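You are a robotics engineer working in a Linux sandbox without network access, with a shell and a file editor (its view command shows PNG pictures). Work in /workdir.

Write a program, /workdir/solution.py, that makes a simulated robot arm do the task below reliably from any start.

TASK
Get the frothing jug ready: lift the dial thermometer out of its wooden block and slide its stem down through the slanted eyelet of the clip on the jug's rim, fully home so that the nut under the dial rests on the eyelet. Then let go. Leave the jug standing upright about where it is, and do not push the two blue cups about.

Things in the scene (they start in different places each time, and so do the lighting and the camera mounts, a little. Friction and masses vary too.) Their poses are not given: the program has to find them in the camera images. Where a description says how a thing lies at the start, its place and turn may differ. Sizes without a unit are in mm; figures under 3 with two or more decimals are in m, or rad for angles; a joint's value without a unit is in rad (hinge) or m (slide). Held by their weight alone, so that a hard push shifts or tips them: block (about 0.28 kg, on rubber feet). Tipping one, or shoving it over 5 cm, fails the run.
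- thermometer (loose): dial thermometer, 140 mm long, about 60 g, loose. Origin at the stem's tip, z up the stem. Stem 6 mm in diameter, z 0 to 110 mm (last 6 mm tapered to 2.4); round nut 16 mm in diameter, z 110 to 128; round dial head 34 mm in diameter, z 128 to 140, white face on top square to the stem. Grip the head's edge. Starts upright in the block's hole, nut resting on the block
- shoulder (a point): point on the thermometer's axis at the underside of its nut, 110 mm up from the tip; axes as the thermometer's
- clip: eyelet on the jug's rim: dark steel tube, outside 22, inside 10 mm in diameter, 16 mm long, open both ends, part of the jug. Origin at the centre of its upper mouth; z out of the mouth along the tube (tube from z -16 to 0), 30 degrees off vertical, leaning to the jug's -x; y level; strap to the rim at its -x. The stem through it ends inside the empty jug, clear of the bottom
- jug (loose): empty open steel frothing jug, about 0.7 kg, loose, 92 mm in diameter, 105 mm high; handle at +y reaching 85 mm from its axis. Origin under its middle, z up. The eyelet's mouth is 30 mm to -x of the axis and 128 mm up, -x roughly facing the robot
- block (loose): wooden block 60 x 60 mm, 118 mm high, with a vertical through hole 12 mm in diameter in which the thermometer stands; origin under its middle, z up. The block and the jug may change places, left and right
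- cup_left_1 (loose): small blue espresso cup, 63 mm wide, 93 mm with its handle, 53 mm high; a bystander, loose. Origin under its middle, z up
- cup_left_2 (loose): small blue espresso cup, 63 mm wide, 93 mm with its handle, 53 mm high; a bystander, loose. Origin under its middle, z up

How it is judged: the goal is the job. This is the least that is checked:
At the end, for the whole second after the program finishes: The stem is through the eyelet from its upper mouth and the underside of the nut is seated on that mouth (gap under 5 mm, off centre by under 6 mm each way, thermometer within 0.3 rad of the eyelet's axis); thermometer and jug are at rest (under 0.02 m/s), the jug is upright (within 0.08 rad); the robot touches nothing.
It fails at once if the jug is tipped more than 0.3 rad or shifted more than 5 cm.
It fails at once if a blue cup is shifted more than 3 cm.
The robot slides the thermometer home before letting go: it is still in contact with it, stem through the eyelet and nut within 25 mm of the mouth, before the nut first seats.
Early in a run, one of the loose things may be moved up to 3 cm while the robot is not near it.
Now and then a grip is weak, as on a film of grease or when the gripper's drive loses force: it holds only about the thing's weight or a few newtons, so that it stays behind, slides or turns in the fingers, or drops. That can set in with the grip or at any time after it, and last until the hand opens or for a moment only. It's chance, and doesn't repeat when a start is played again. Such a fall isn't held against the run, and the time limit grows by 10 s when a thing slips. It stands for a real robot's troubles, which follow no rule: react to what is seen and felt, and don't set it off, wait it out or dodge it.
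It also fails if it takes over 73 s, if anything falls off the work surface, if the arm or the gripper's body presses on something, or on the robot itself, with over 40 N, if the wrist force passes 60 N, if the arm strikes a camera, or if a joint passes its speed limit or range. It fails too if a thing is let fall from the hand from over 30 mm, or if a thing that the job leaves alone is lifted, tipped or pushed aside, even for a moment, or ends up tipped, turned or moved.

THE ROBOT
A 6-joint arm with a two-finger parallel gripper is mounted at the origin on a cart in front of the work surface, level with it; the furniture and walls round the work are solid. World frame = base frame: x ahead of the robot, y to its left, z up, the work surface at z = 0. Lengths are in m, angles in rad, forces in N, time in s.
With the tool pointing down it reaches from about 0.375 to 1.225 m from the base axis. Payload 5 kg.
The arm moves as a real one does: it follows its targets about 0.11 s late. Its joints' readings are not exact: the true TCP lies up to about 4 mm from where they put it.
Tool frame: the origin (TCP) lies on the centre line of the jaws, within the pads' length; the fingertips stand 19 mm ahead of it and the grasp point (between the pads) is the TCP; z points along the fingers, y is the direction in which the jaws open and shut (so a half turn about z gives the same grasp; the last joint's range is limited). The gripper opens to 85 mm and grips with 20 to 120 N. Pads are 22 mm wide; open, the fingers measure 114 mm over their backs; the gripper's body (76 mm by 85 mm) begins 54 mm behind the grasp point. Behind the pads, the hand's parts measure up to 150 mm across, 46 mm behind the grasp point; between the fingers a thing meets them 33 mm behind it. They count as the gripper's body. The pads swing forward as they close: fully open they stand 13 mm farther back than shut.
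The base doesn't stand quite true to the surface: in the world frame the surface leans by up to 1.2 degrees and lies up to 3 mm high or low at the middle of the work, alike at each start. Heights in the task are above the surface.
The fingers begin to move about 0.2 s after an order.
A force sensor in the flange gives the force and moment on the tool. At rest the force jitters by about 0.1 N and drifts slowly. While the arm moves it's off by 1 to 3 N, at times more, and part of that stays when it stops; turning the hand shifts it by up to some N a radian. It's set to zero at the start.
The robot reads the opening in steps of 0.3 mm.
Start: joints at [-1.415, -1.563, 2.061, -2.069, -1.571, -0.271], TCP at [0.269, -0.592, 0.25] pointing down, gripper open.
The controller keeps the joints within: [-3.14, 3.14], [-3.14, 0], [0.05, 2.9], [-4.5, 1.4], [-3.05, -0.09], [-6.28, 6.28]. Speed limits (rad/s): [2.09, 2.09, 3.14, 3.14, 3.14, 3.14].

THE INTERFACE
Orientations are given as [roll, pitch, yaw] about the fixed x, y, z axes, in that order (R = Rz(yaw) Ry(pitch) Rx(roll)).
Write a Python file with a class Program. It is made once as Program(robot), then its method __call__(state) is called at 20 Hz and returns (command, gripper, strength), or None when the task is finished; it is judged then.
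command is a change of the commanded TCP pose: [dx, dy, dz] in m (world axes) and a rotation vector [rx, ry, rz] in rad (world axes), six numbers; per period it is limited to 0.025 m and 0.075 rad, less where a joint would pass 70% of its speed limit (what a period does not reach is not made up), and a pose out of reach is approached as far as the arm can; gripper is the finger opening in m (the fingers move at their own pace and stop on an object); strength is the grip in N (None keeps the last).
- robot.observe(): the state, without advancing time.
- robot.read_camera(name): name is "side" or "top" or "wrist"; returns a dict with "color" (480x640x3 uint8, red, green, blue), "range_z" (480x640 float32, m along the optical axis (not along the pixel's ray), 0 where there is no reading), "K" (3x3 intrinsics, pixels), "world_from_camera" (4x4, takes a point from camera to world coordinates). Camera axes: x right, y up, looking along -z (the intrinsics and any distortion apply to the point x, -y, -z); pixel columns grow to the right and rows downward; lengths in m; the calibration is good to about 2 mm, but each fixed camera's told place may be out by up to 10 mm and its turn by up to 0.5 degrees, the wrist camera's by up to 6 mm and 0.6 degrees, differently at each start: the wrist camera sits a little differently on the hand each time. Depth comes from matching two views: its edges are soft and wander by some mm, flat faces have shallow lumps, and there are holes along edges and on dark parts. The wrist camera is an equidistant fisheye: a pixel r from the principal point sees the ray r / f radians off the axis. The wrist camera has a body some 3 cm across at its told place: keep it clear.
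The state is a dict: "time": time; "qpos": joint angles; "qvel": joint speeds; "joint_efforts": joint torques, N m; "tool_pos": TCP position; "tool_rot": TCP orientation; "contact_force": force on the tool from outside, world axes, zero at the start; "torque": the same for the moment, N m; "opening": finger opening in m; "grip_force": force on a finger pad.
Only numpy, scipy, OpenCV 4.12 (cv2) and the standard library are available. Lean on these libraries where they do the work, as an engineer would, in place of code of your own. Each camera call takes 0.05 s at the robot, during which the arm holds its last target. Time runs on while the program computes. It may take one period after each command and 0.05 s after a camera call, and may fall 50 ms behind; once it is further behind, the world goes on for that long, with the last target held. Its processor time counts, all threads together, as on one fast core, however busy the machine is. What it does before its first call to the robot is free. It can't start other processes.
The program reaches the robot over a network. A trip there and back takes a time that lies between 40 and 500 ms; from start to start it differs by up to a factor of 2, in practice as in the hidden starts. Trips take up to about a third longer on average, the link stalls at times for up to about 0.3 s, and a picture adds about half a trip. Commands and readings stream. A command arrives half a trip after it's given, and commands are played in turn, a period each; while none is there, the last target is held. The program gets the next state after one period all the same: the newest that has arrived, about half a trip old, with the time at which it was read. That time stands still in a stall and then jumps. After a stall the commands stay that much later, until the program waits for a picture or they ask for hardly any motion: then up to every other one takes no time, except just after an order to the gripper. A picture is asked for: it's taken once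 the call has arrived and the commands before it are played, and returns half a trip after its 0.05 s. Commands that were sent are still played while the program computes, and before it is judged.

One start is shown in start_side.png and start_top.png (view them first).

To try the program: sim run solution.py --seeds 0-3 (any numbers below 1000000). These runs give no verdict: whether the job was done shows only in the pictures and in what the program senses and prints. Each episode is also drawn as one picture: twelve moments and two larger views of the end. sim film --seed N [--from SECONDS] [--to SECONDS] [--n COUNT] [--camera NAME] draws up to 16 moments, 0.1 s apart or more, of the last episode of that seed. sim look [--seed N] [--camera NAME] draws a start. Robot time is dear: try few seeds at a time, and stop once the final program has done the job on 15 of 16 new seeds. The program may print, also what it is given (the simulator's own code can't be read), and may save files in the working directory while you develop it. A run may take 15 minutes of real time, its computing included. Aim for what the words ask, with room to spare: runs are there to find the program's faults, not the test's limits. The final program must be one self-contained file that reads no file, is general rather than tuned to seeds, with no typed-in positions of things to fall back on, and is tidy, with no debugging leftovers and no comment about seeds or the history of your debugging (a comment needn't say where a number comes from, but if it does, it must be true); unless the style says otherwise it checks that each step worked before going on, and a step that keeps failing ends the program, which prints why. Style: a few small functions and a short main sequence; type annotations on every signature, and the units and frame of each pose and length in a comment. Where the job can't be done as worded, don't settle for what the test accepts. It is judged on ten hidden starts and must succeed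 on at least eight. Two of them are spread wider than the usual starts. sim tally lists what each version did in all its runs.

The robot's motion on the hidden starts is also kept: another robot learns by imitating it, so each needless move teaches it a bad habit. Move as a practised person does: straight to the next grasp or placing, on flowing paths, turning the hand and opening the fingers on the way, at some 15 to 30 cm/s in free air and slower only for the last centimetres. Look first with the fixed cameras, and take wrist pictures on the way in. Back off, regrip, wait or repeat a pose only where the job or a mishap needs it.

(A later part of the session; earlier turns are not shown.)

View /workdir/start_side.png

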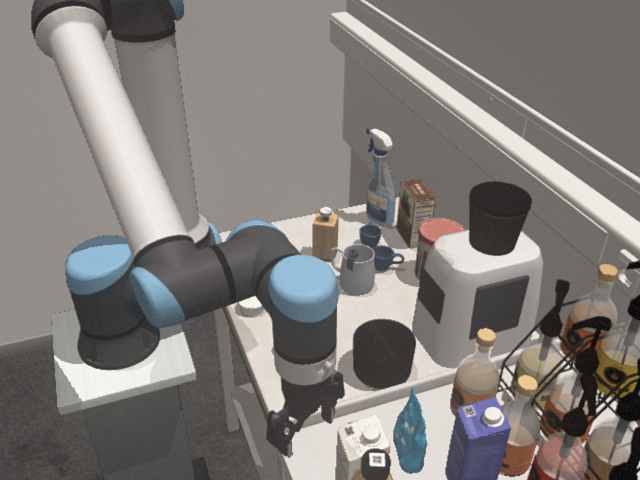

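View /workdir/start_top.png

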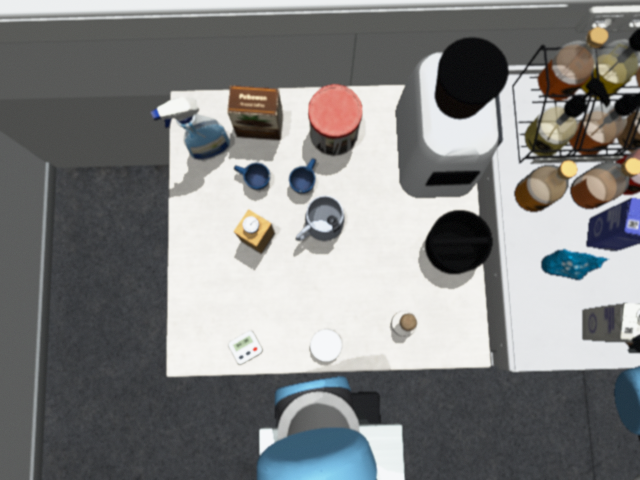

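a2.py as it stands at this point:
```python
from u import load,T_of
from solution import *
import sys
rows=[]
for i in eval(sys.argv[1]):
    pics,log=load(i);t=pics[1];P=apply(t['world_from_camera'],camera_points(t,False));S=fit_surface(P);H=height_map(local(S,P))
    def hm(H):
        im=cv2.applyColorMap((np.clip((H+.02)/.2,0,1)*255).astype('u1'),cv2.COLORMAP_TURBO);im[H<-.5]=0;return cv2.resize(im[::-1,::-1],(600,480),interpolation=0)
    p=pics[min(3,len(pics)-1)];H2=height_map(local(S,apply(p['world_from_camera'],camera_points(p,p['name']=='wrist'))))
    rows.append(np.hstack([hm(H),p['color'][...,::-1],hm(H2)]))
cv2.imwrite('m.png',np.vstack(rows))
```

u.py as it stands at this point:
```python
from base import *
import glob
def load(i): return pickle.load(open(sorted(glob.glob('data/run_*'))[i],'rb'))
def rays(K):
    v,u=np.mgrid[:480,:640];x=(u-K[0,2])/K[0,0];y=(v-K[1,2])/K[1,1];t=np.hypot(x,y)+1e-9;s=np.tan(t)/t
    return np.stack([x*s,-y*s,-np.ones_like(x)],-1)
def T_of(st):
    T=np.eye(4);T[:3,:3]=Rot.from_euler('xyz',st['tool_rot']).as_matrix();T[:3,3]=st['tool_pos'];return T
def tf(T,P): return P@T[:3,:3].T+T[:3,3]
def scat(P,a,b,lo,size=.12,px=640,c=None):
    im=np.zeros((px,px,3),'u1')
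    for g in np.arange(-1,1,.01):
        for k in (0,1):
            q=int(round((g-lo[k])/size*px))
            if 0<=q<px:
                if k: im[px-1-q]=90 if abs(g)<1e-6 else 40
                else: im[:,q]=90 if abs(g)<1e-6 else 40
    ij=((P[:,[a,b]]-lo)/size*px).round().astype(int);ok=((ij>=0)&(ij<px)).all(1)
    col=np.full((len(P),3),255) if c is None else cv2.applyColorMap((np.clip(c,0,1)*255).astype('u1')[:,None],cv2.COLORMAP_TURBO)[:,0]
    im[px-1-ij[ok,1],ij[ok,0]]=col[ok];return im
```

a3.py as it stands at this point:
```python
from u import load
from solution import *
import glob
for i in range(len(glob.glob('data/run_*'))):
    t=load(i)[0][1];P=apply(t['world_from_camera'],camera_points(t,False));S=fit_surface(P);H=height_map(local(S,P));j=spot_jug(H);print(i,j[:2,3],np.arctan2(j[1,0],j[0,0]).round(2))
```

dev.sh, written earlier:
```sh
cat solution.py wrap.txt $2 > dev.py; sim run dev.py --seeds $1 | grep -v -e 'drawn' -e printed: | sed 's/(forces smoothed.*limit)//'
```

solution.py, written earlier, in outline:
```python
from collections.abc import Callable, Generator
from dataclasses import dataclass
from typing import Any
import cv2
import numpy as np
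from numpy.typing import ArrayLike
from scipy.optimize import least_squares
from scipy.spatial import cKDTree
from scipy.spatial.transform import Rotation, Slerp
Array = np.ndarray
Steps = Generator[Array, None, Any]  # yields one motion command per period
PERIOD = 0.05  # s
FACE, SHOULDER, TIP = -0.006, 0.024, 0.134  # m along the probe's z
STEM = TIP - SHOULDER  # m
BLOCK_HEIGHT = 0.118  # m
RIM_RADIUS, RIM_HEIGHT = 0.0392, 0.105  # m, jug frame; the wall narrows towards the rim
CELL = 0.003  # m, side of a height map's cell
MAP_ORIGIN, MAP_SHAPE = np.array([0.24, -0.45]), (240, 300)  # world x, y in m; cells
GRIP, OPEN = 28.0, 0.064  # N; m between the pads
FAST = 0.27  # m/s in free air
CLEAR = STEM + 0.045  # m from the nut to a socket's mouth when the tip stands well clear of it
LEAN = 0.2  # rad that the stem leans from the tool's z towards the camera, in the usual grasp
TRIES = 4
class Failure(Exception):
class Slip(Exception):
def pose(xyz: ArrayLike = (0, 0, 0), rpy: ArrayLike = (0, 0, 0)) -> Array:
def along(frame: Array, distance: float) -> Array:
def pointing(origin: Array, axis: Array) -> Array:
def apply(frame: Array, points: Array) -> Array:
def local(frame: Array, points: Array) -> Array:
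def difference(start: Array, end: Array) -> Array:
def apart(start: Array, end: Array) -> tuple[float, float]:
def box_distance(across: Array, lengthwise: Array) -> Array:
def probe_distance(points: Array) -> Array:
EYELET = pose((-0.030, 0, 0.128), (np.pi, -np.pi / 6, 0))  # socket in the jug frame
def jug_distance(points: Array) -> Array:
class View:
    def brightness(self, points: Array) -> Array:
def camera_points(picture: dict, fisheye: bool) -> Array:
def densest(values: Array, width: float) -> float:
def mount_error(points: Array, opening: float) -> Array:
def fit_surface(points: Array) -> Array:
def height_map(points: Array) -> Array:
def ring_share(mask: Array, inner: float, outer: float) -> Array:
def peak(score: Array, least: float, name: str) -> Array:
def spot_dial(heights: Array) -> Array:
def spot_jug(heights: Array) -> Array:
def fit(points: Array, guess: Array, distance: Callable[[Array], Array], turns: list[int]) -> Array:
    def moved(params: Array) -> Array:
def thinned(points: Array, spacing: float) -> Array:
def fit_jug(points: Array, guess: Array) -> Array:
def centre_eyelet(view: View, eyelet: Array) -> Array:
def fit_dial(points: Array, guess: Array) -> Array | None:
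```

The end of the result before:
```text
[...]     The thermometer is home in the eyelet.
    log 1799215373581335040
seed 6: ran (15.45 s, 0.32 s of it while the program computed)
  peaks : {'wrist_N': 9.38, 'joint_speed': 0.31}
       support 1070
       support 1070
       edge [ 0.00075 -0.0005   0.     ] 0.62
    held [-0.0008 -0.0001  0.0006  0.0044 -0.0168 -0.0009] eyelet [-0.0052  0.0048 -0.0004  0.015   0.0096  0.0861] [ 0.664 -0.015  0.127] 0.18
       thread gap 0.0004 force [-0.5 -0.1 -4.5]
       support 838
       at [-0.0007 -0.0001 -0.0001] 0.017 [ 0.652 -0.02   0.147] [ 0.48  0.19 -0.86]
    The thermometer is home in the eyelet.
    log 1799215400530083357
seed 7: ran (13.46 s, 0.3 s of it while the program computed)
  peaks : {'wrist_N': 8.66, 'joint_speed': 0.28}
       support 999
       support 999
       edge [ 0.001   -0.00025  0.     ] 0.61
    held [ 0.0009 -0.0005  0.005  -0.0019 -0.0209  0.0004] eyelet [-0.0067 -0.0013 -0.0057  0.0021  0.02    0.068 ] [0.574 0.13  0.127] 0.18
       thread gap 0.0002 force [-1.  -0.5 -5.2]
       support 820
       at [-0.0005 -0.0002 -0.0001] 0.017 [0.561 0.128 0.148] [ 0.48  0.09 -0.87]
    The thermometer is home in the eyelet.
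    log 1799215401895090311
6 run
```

```bash
cd /workdir; cp $(ls -t pics/film_*_4.png | head -1) m.png; bash dev.sh 10-19 | grep -v support
```

View /workdir/m.png

```text
seed 10: ran (16.36 s, 0.3 s of it while the program computed)
  peaks : {'wrist_N': 7.04, 'joint_speed': 0.55}
       edge [ 0.00125 -0.00025  0.     ] 0.43
    held [-0.0002 -0.0004  0.0008  0.0025 -0.0043 -0.0005] eyelet [ 0.0014 -0.0008 -0.0013  0.0103 -0.0005 -0.0209] [ 0.421 -0.14   0.125] 0.19
       thread gap -0.0007 force [ 0.2 -0.5 -4.9]
       at [-0.0013  0.0011  0.0007] 0.013 [ 0.409 -0.144  0.144] [ 0.5   0.1  -0.86]
    The thermometer is home in the eyelet.
    log 1799215465132768356
seed 11: ran (15.48 s, 0.28 s of it while the program computed)
  peaks : {'wrist_N': 9.56, 'joint_speed': 0.44}
       edge [ 0.0005  -0.00025  0.     ] 0.47
    held [-0.0017  0.001   0.0003  0.0121 -0.015  -0.0024] eyelet [ 0.0105  0.0019 -0.0031  0.0093  0.0058 -0.0447] [ 0.42  -0.158  0.122] 0.18
       thread gap 0.0016 force [ 0.3 -0.3 -4.5]
       at [-0.     -0.0004 -0.0012] 0.024 [ 0.412 -0.149  0.144] [ 0.35 -0.37 -0.86]
    The thermometer is home in the eyelet.
    log 1799215465142608652
seed 12: ran (13.84 s, 0.28 s of it while the program computed)
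  peaks : {'wrist_N': 9.08, 'joint_speed': 0.33}
       edge [ 0.00075 -0.00025  0.     ] 0.64
    held [-0.0006  0.0002  0.0003  0.0092 -0.0122 -0.0018] eyelet [-0.0064 -0.0069  0.0015  0.0099  0.0117  0.0308] [0.522 0.253 0.128] 0.19
       thread gap 0.0007 force [ 0.   0.4 -5.8]
       at [-0.0007 -0.0003 -0.0006] 0.009 [0.509 0.256 0.149] [ 0.48 -0.12 -0.87]
    The thermometer is home in the eyelet.
    log 1799215464939945975
seed 13: ran (14.29 s, 0.32 s of it while the program computed)
  peaks : {'wrist_N': 7.11, 'joint_speed': 0.36}
       edge [ 0.001  -0.0005  0.    ] 0.49
    held [-0.0005  0.0001  0.0011  0.0051 -0.0086 -0.001 ] eyelet [-0.0095 -0.0002 -0.0152 -0.0025  0.0094 -0.0223] [0.547 0.148 0.129] 0.19
       thread gap -0.0013 force [-0.5  0.3 -4.9]
       at [-0.0012 -0.0009  0.0012] 0.012 [0.536 0.155 0.149] [ 0.45 -0.22 -0.87]
    The thermometer is home in the eyelet.
    log 1799215465156499649
seed 14: ran (15.29 s, 0.33 s of it while the program computed)
  peaks : {'wrist_N': 11.97, 'joint_speed': 0.24}
       edge [0.0005 0.     0.    ] 0.33
    held [-0.0009 -0.0004  0.0008  0.0048 -0.0136 -0.0008] eyelet [ 0.0005 -0.0098  0.0055  0.0168  0.0093  0.0836] [0.473 0.242 0.13 ] 0.19
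       thread gap -0.0009 force [ 0.4 -0.9 -5.6]
       at [0.     0.0003 0.0008] 0.02 [0.463 0.236 0.15 ] [ 0.45  0.24 -0.86]
    The thermometer is home in the eyelet.
    log 1799215491335340392
seed 15: ran (10.52 s, 0.3 s of it while the program computed)
  peaks : {'wrist_N': 1.85, 'joint_speed': 0.27}
    Stopped: cannot make out the eyelet
    log 1799215493481609083
seed 16: ran (14.31 s, 0.35 s of it while the program computed)
  peaks : {'wrist_N': 11.39, 'joint_speed': 0.25}
       edge [ 0.0005 -0.0005  0.    ] 0.65
    held [-0.001   0.0001  0.0002  0.0214 -0.0058 -0.0043] eyelet [ 0.0039  0.0113 -0.0083  0.0091  0.0095  0.0501] [0.563 0.204 0.129] 0.19
       thread gap 0.0009 force [-0.1 -1.8 -5.7]
       at [-0.0001 -0.0006 -0.0004] 0.037 [0.551 0.198 0.149] [ 0.47  0.24 -0.85]
    The thermometer is home in the eyelet.
    log 1799215494769092207
seed 17: ran (10.38 s, 0.28 s of it while the program computed)
  peaks : {'wrist_N': 2.4, 'joint_speed': 0.3}
    Stopped: cannot make out the eyelet
    log 1799215495704172573
seed 18: ran (14.37 s, 0.29 s of it while the program computed)
  peaks : {'wrist_N': 10.54, 'joint_speed': 0.33}
       edge [ 0.00025 -0.00075  0.     ] 0.43
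    held [-0.0008 -0.0005  0.0008 -0.001  -0.0105  0.0002] eyelet [-0.0087 -0.0001  0.0047  0.0088  0.0106 -0.0717] [0.531 0.155 0.128] 0.19
       thread gap -0.0004 force [-0.3 -0.3 -6.4]
       at [-0.0002 -0.0002  0.0004] 0.013 [0.52  0.159 0.148] [ 0.48 -0.14 -0.87]
    The thermometer is home in the eyelet.
    log 1799215519141678960
seed 19: ran (14.5 s, 0.29 s of it while the program computed)
  peaks : {'wrist_N': 12.49, 'joint_speed': 0.34}
       edge [ 0.0005  -0.00075  0.     ] 0.41
    held [-0.0015 -0.0003  0.0005 -0.0001 -0.0089 -0.0001] eyelet [-0.0129 -0.0078 -0.0023  0.012   0.008  -0.0623] [0.493 0.246 0.128] 0.19
       thread gap 0.0005 force [ 0.3 -0.7 -6.5]
       at [-0.0006  0.0004 -0.    ] 0.03 [0.48  0.245 0.149] [ 0.51  0.02 -0.86]
    The thermometer is home in the eyelet.
    log 1799215519576291084
10 run
```

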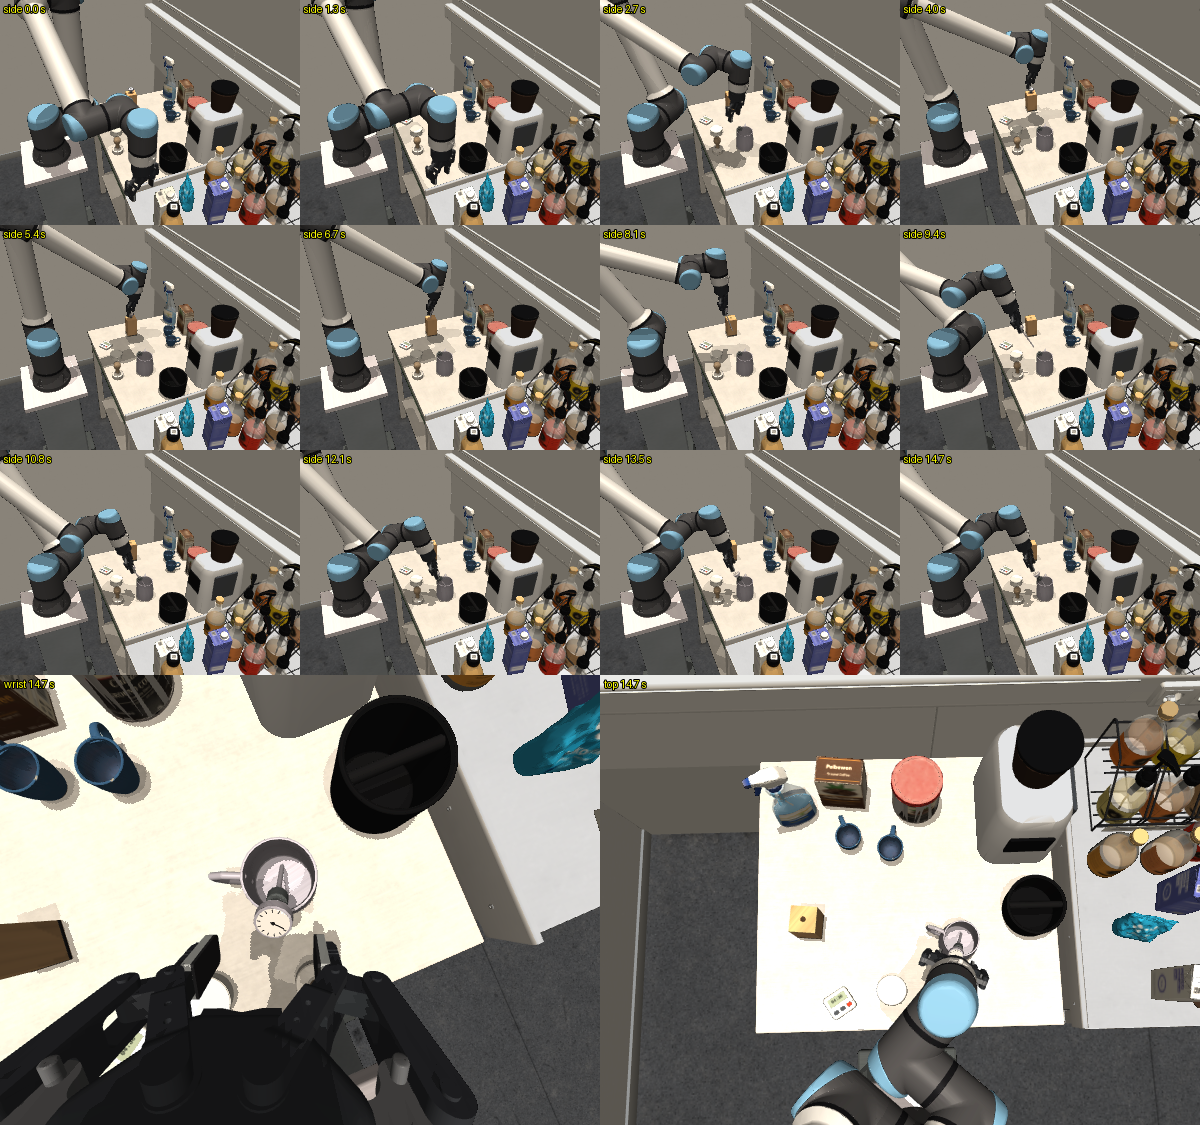

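```bash
cd /workdir; cat >> u.py <<'E'
_l=load
def load(i): return _l(i) if i<1e6 else pickle.load(open(f'data/run_{i}.pkl','rb'))
E
python3 a2.py 1799215493481609083,1799215495704172573
```

View /workdir/m.png

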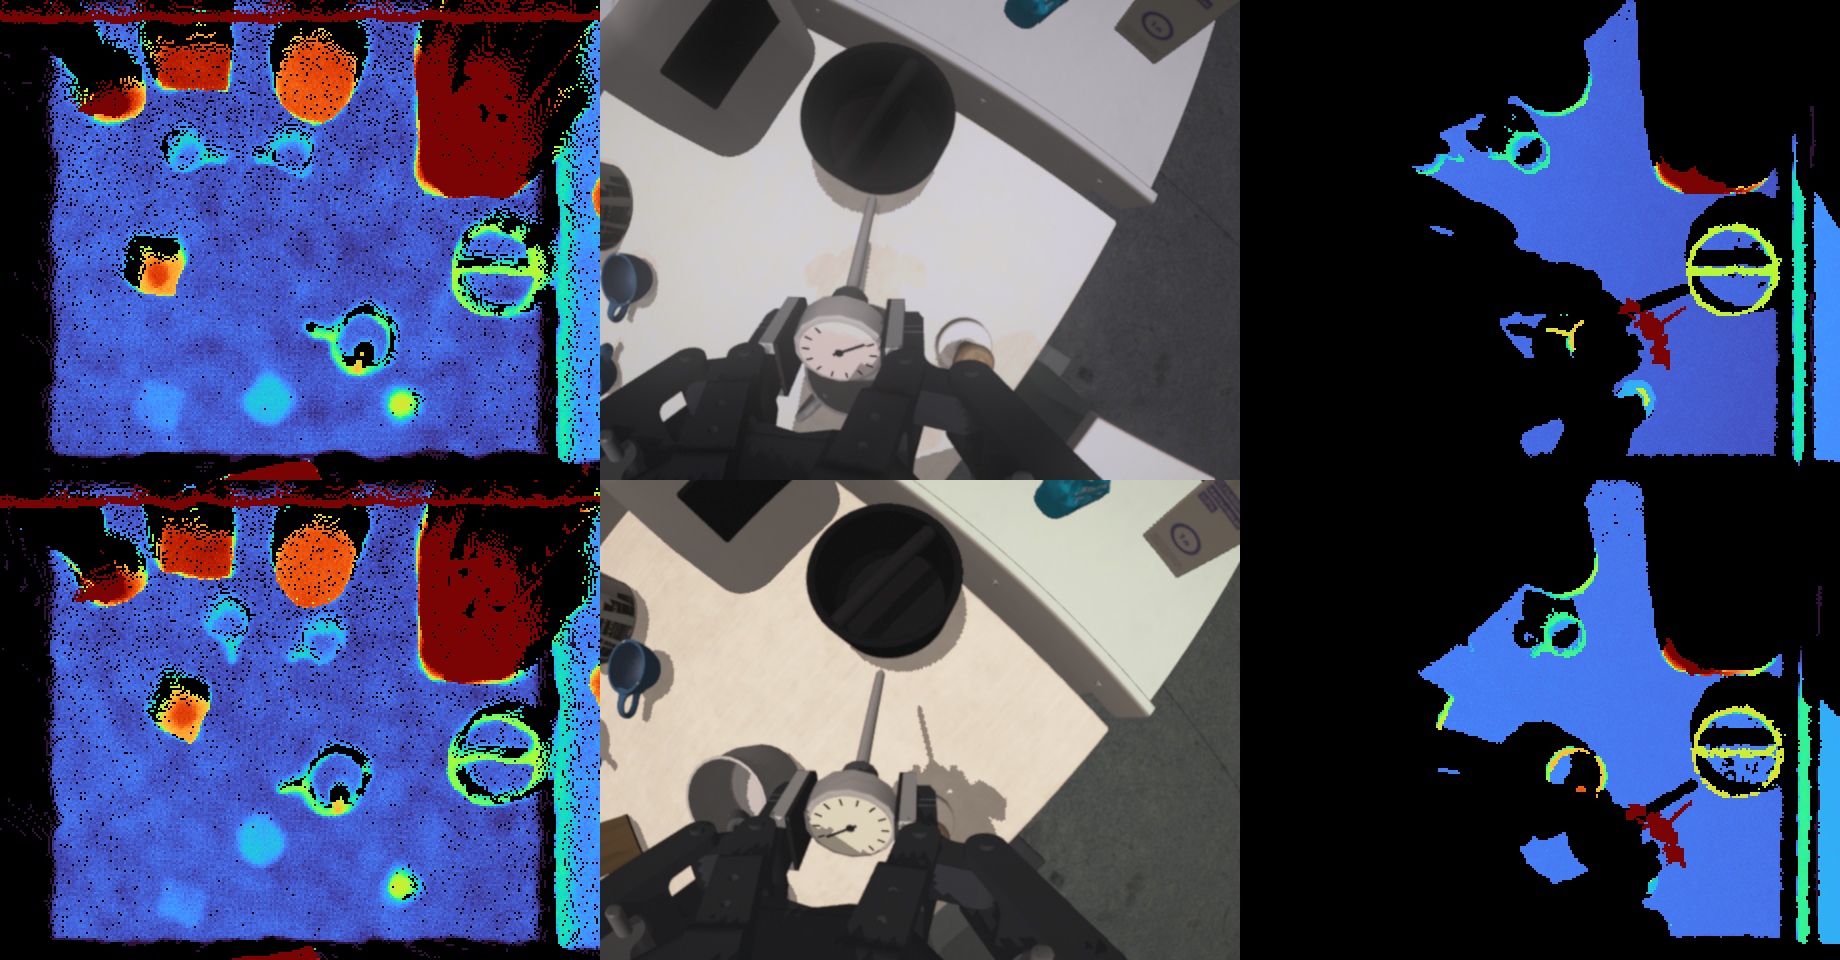

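```bash
cd /workdir; cat > a3.py <<'E'
from u import load
from solution import *
import glob
np.set_printoptions(precision=2,suppress=True,linewidth=170)
def sc(H):
    tall=H>.06
    wall=cv2.dilate(((H>.035)&(H<.14)).astype('u1'),np.ones((3,3)))
    F=[ring_share(wall,.037,.043)**2,(1-ring_share(tall,0,.018))**2,(1-ring_share(tall,.056,.075))**8,(1-ring_share(H>.145,0,.05))**8,
       ring_share(H>.06,.035,.047)**0, np.clip(ring_share(H>.112,.02,.045)/.012,.3,1)]
    return F
seen=set()
for i in range(len(glob.glob('data/run_*'))):
    t=load(i)[0][1];k=t['K'][0,0],t['world_from_camera'][0,3]
    if k in seen: continue
    seen.add(k)
    P=apply(t['world_from_camera'],camera_points(t,False));S=fit_surface(P);Q=local(S,P);H=height_map(Q);F=sc(H)
    s=cv2.GaussianBlur(np.prod(F,0),(0,0),1);o=[]
    col=t['color'][t['range_z']>0].max(1)
    for _ in range(2):
        ij=np.unravel_index(s.argmax(),s.shape);c=MAP_ORIGIN+CELL*np.array(ij);r=np.hypot(*(Q[:,:2]-c).T)
        o+=[c,'%.2f'%s.max(),np.array([f[ij] for f in F]),np.percentile(col[(r<.05)&(Q[:,2]>.04)],[20,50]),'|'];s[max(ij[0]-15,0):ij[0]+15,max(ij[1]-15,0):ij[1]+15]=0
    print(i,*o)
E
python3 a3.py
```

```text
0 [0.61 0.25] 0.74 [0.99 0.95 0.96 1.   1.   0.87] [65.6 75. ] | [ 0.65 -0.42] 0.12 [0.46 0.57 0.98 0.54 1.   1.  ] [ 98. 140.] |
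1 [ 0.46 -0.12] 0.34 [1.   1.   0.87 1.   1.   0.44] [61. 81.] | [ 0.65 -0.42] 0.17 [0.24 1.   0.98 0.82 1.   1.  ] [ 78. 141.] |
2 [0.54 0.25] 0.86 [0.99 1.   0.94 1.   1.   1.  ] [65. 75.] | [ 0.81 -0.45] 0.16 [0.34 0.79 0.7  0.98 1.   1.  ] [ 86. 102.] |
3 [ 0.64 -0.08] 0.36 [0.98 0.95 0.98 1.   1.   0.44] [63. 87.] | [ 0.64 -0.43] 0.17 [0.19 1.   1.   0.99 1.   1.  ] [142. 181.] |
7 [ 0.6 -0.1] 0.54 [0.89 1.   1.   1.   1.   0.73] [80.  94.5] | [ 0.63 -0.45] 0.21 [0.26 0.96 0.99 0.98 1.   1.  ] [132. 157.] |
9 [0.52 0.17] 0.66 [0.94 0.88 0.89 1.   1.   1.  ] [67. 82.] | [ 0.75 -0.45] 0.09 [0.4  1.   0.81 1.   1.   0.3 ] [40. 75.] |
13 [ 0.7  -0.02] 0.41 [0.9  0.86 0.9  1.   1.   0.73] [87. 97.] | [ 0.32 -0.45] 0.10 [0.26 1.   0.54 0.77 1.   1.  ] [135.4 187. ] |
14 [0.61 0.13] 0.20 [0.85 0.96 0.89 1.   1.   0.3 ] [43.6 55. ] | [ 0.63 -0.43] 0.19 [0.21 1.   0.99 1.   1.   1.  ] [ 66. 129.] |
15 [0.56 0.25] 0.89 [0.99 0.98 1.   1.   1.   1.  ] [64. 77.] | [ 0.66 -0.42] 0.16 [0.23 1.   0.91 0.86 1.   1.  ] [ 74. 126.] |
16 [ 0.45 -0.14] 0.62 [0.8  0.89 0.99 1.   1.   1.  ] [ 91. 101.] | [ 0.66 -0.42] 0.27 [0.31 1.   1.   0.99 1.   1.  ] [102. 139.] |
17 [ 0.43 -0.18] 0.23 [0.94 1.   0.91 1.   1.   0.3 ] [79.6 96. ] | [ 0.79 -0.44] 0.18 [0.32 0.96 0.6  1.   1.   1.  ] [112.6 149. ] |
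18 [0.59 0.14] 0.66 [0.91 0.93 0.86 1.   1.   1.  ] [100. 116.] | [ 0.67 -0.42] 0.23 [0.42 0.84 0.98 0.77 1.   1.  ] [106. 144.] |
19 [0.5  0.26] 0.74 [0.94 1.   0.85 1.   1.   1.  ] [ 85. 102.] | [ 0.65 -0.42] 0.39 [0.48 0.95 1.   0.95 1.   1.  ] [ 97. 147.] |
20 [ 0.66 -0.42] 0.27 [0.33 1.   0.96 0.92 1.   1.  ] [ 78. 142.] | [ 0.44 -0.1 ] 0.26 [0.91 0.96 0.85 1.   1.   0.44] [ 96. 115.] |
21 [0.59 0.2 ] 0.41 [0.88 0.86 0.93 1.   1.   0.73] [59. 70.] | [ 0.8  -0.45] 0.16 [0.3  0.98 0.6  0.98 1.   1.  ] [68. 91.] |
22 [ 0.65 -0.42] 0.27 [0.38 0.86 1.   0.98 1.   1.  ] [ 91. 134.] | [ 0.5  -0.05] 0.26 [0.55 1.   0.85 1.   1.   0.58] [88. 95.] |
23 [0.57 0.15] 0.43 [0.81 0.89 0.89 1.   1.   0.73] [69. 82.] | [ 0.66 -0.42] 0.27 [0.37 0.82 1.   1.   1.   1.  ] [114. 151.] |
24 [0.53 0.26] 0.57 [0.99 0.95 0.95 1.   1.   0.73] [ 92. 107.] | [ 0.66 -0.42] 0.10 [0.38 0.59 1.   0.52 1.   1.  ] [ 81. 131.] |
```

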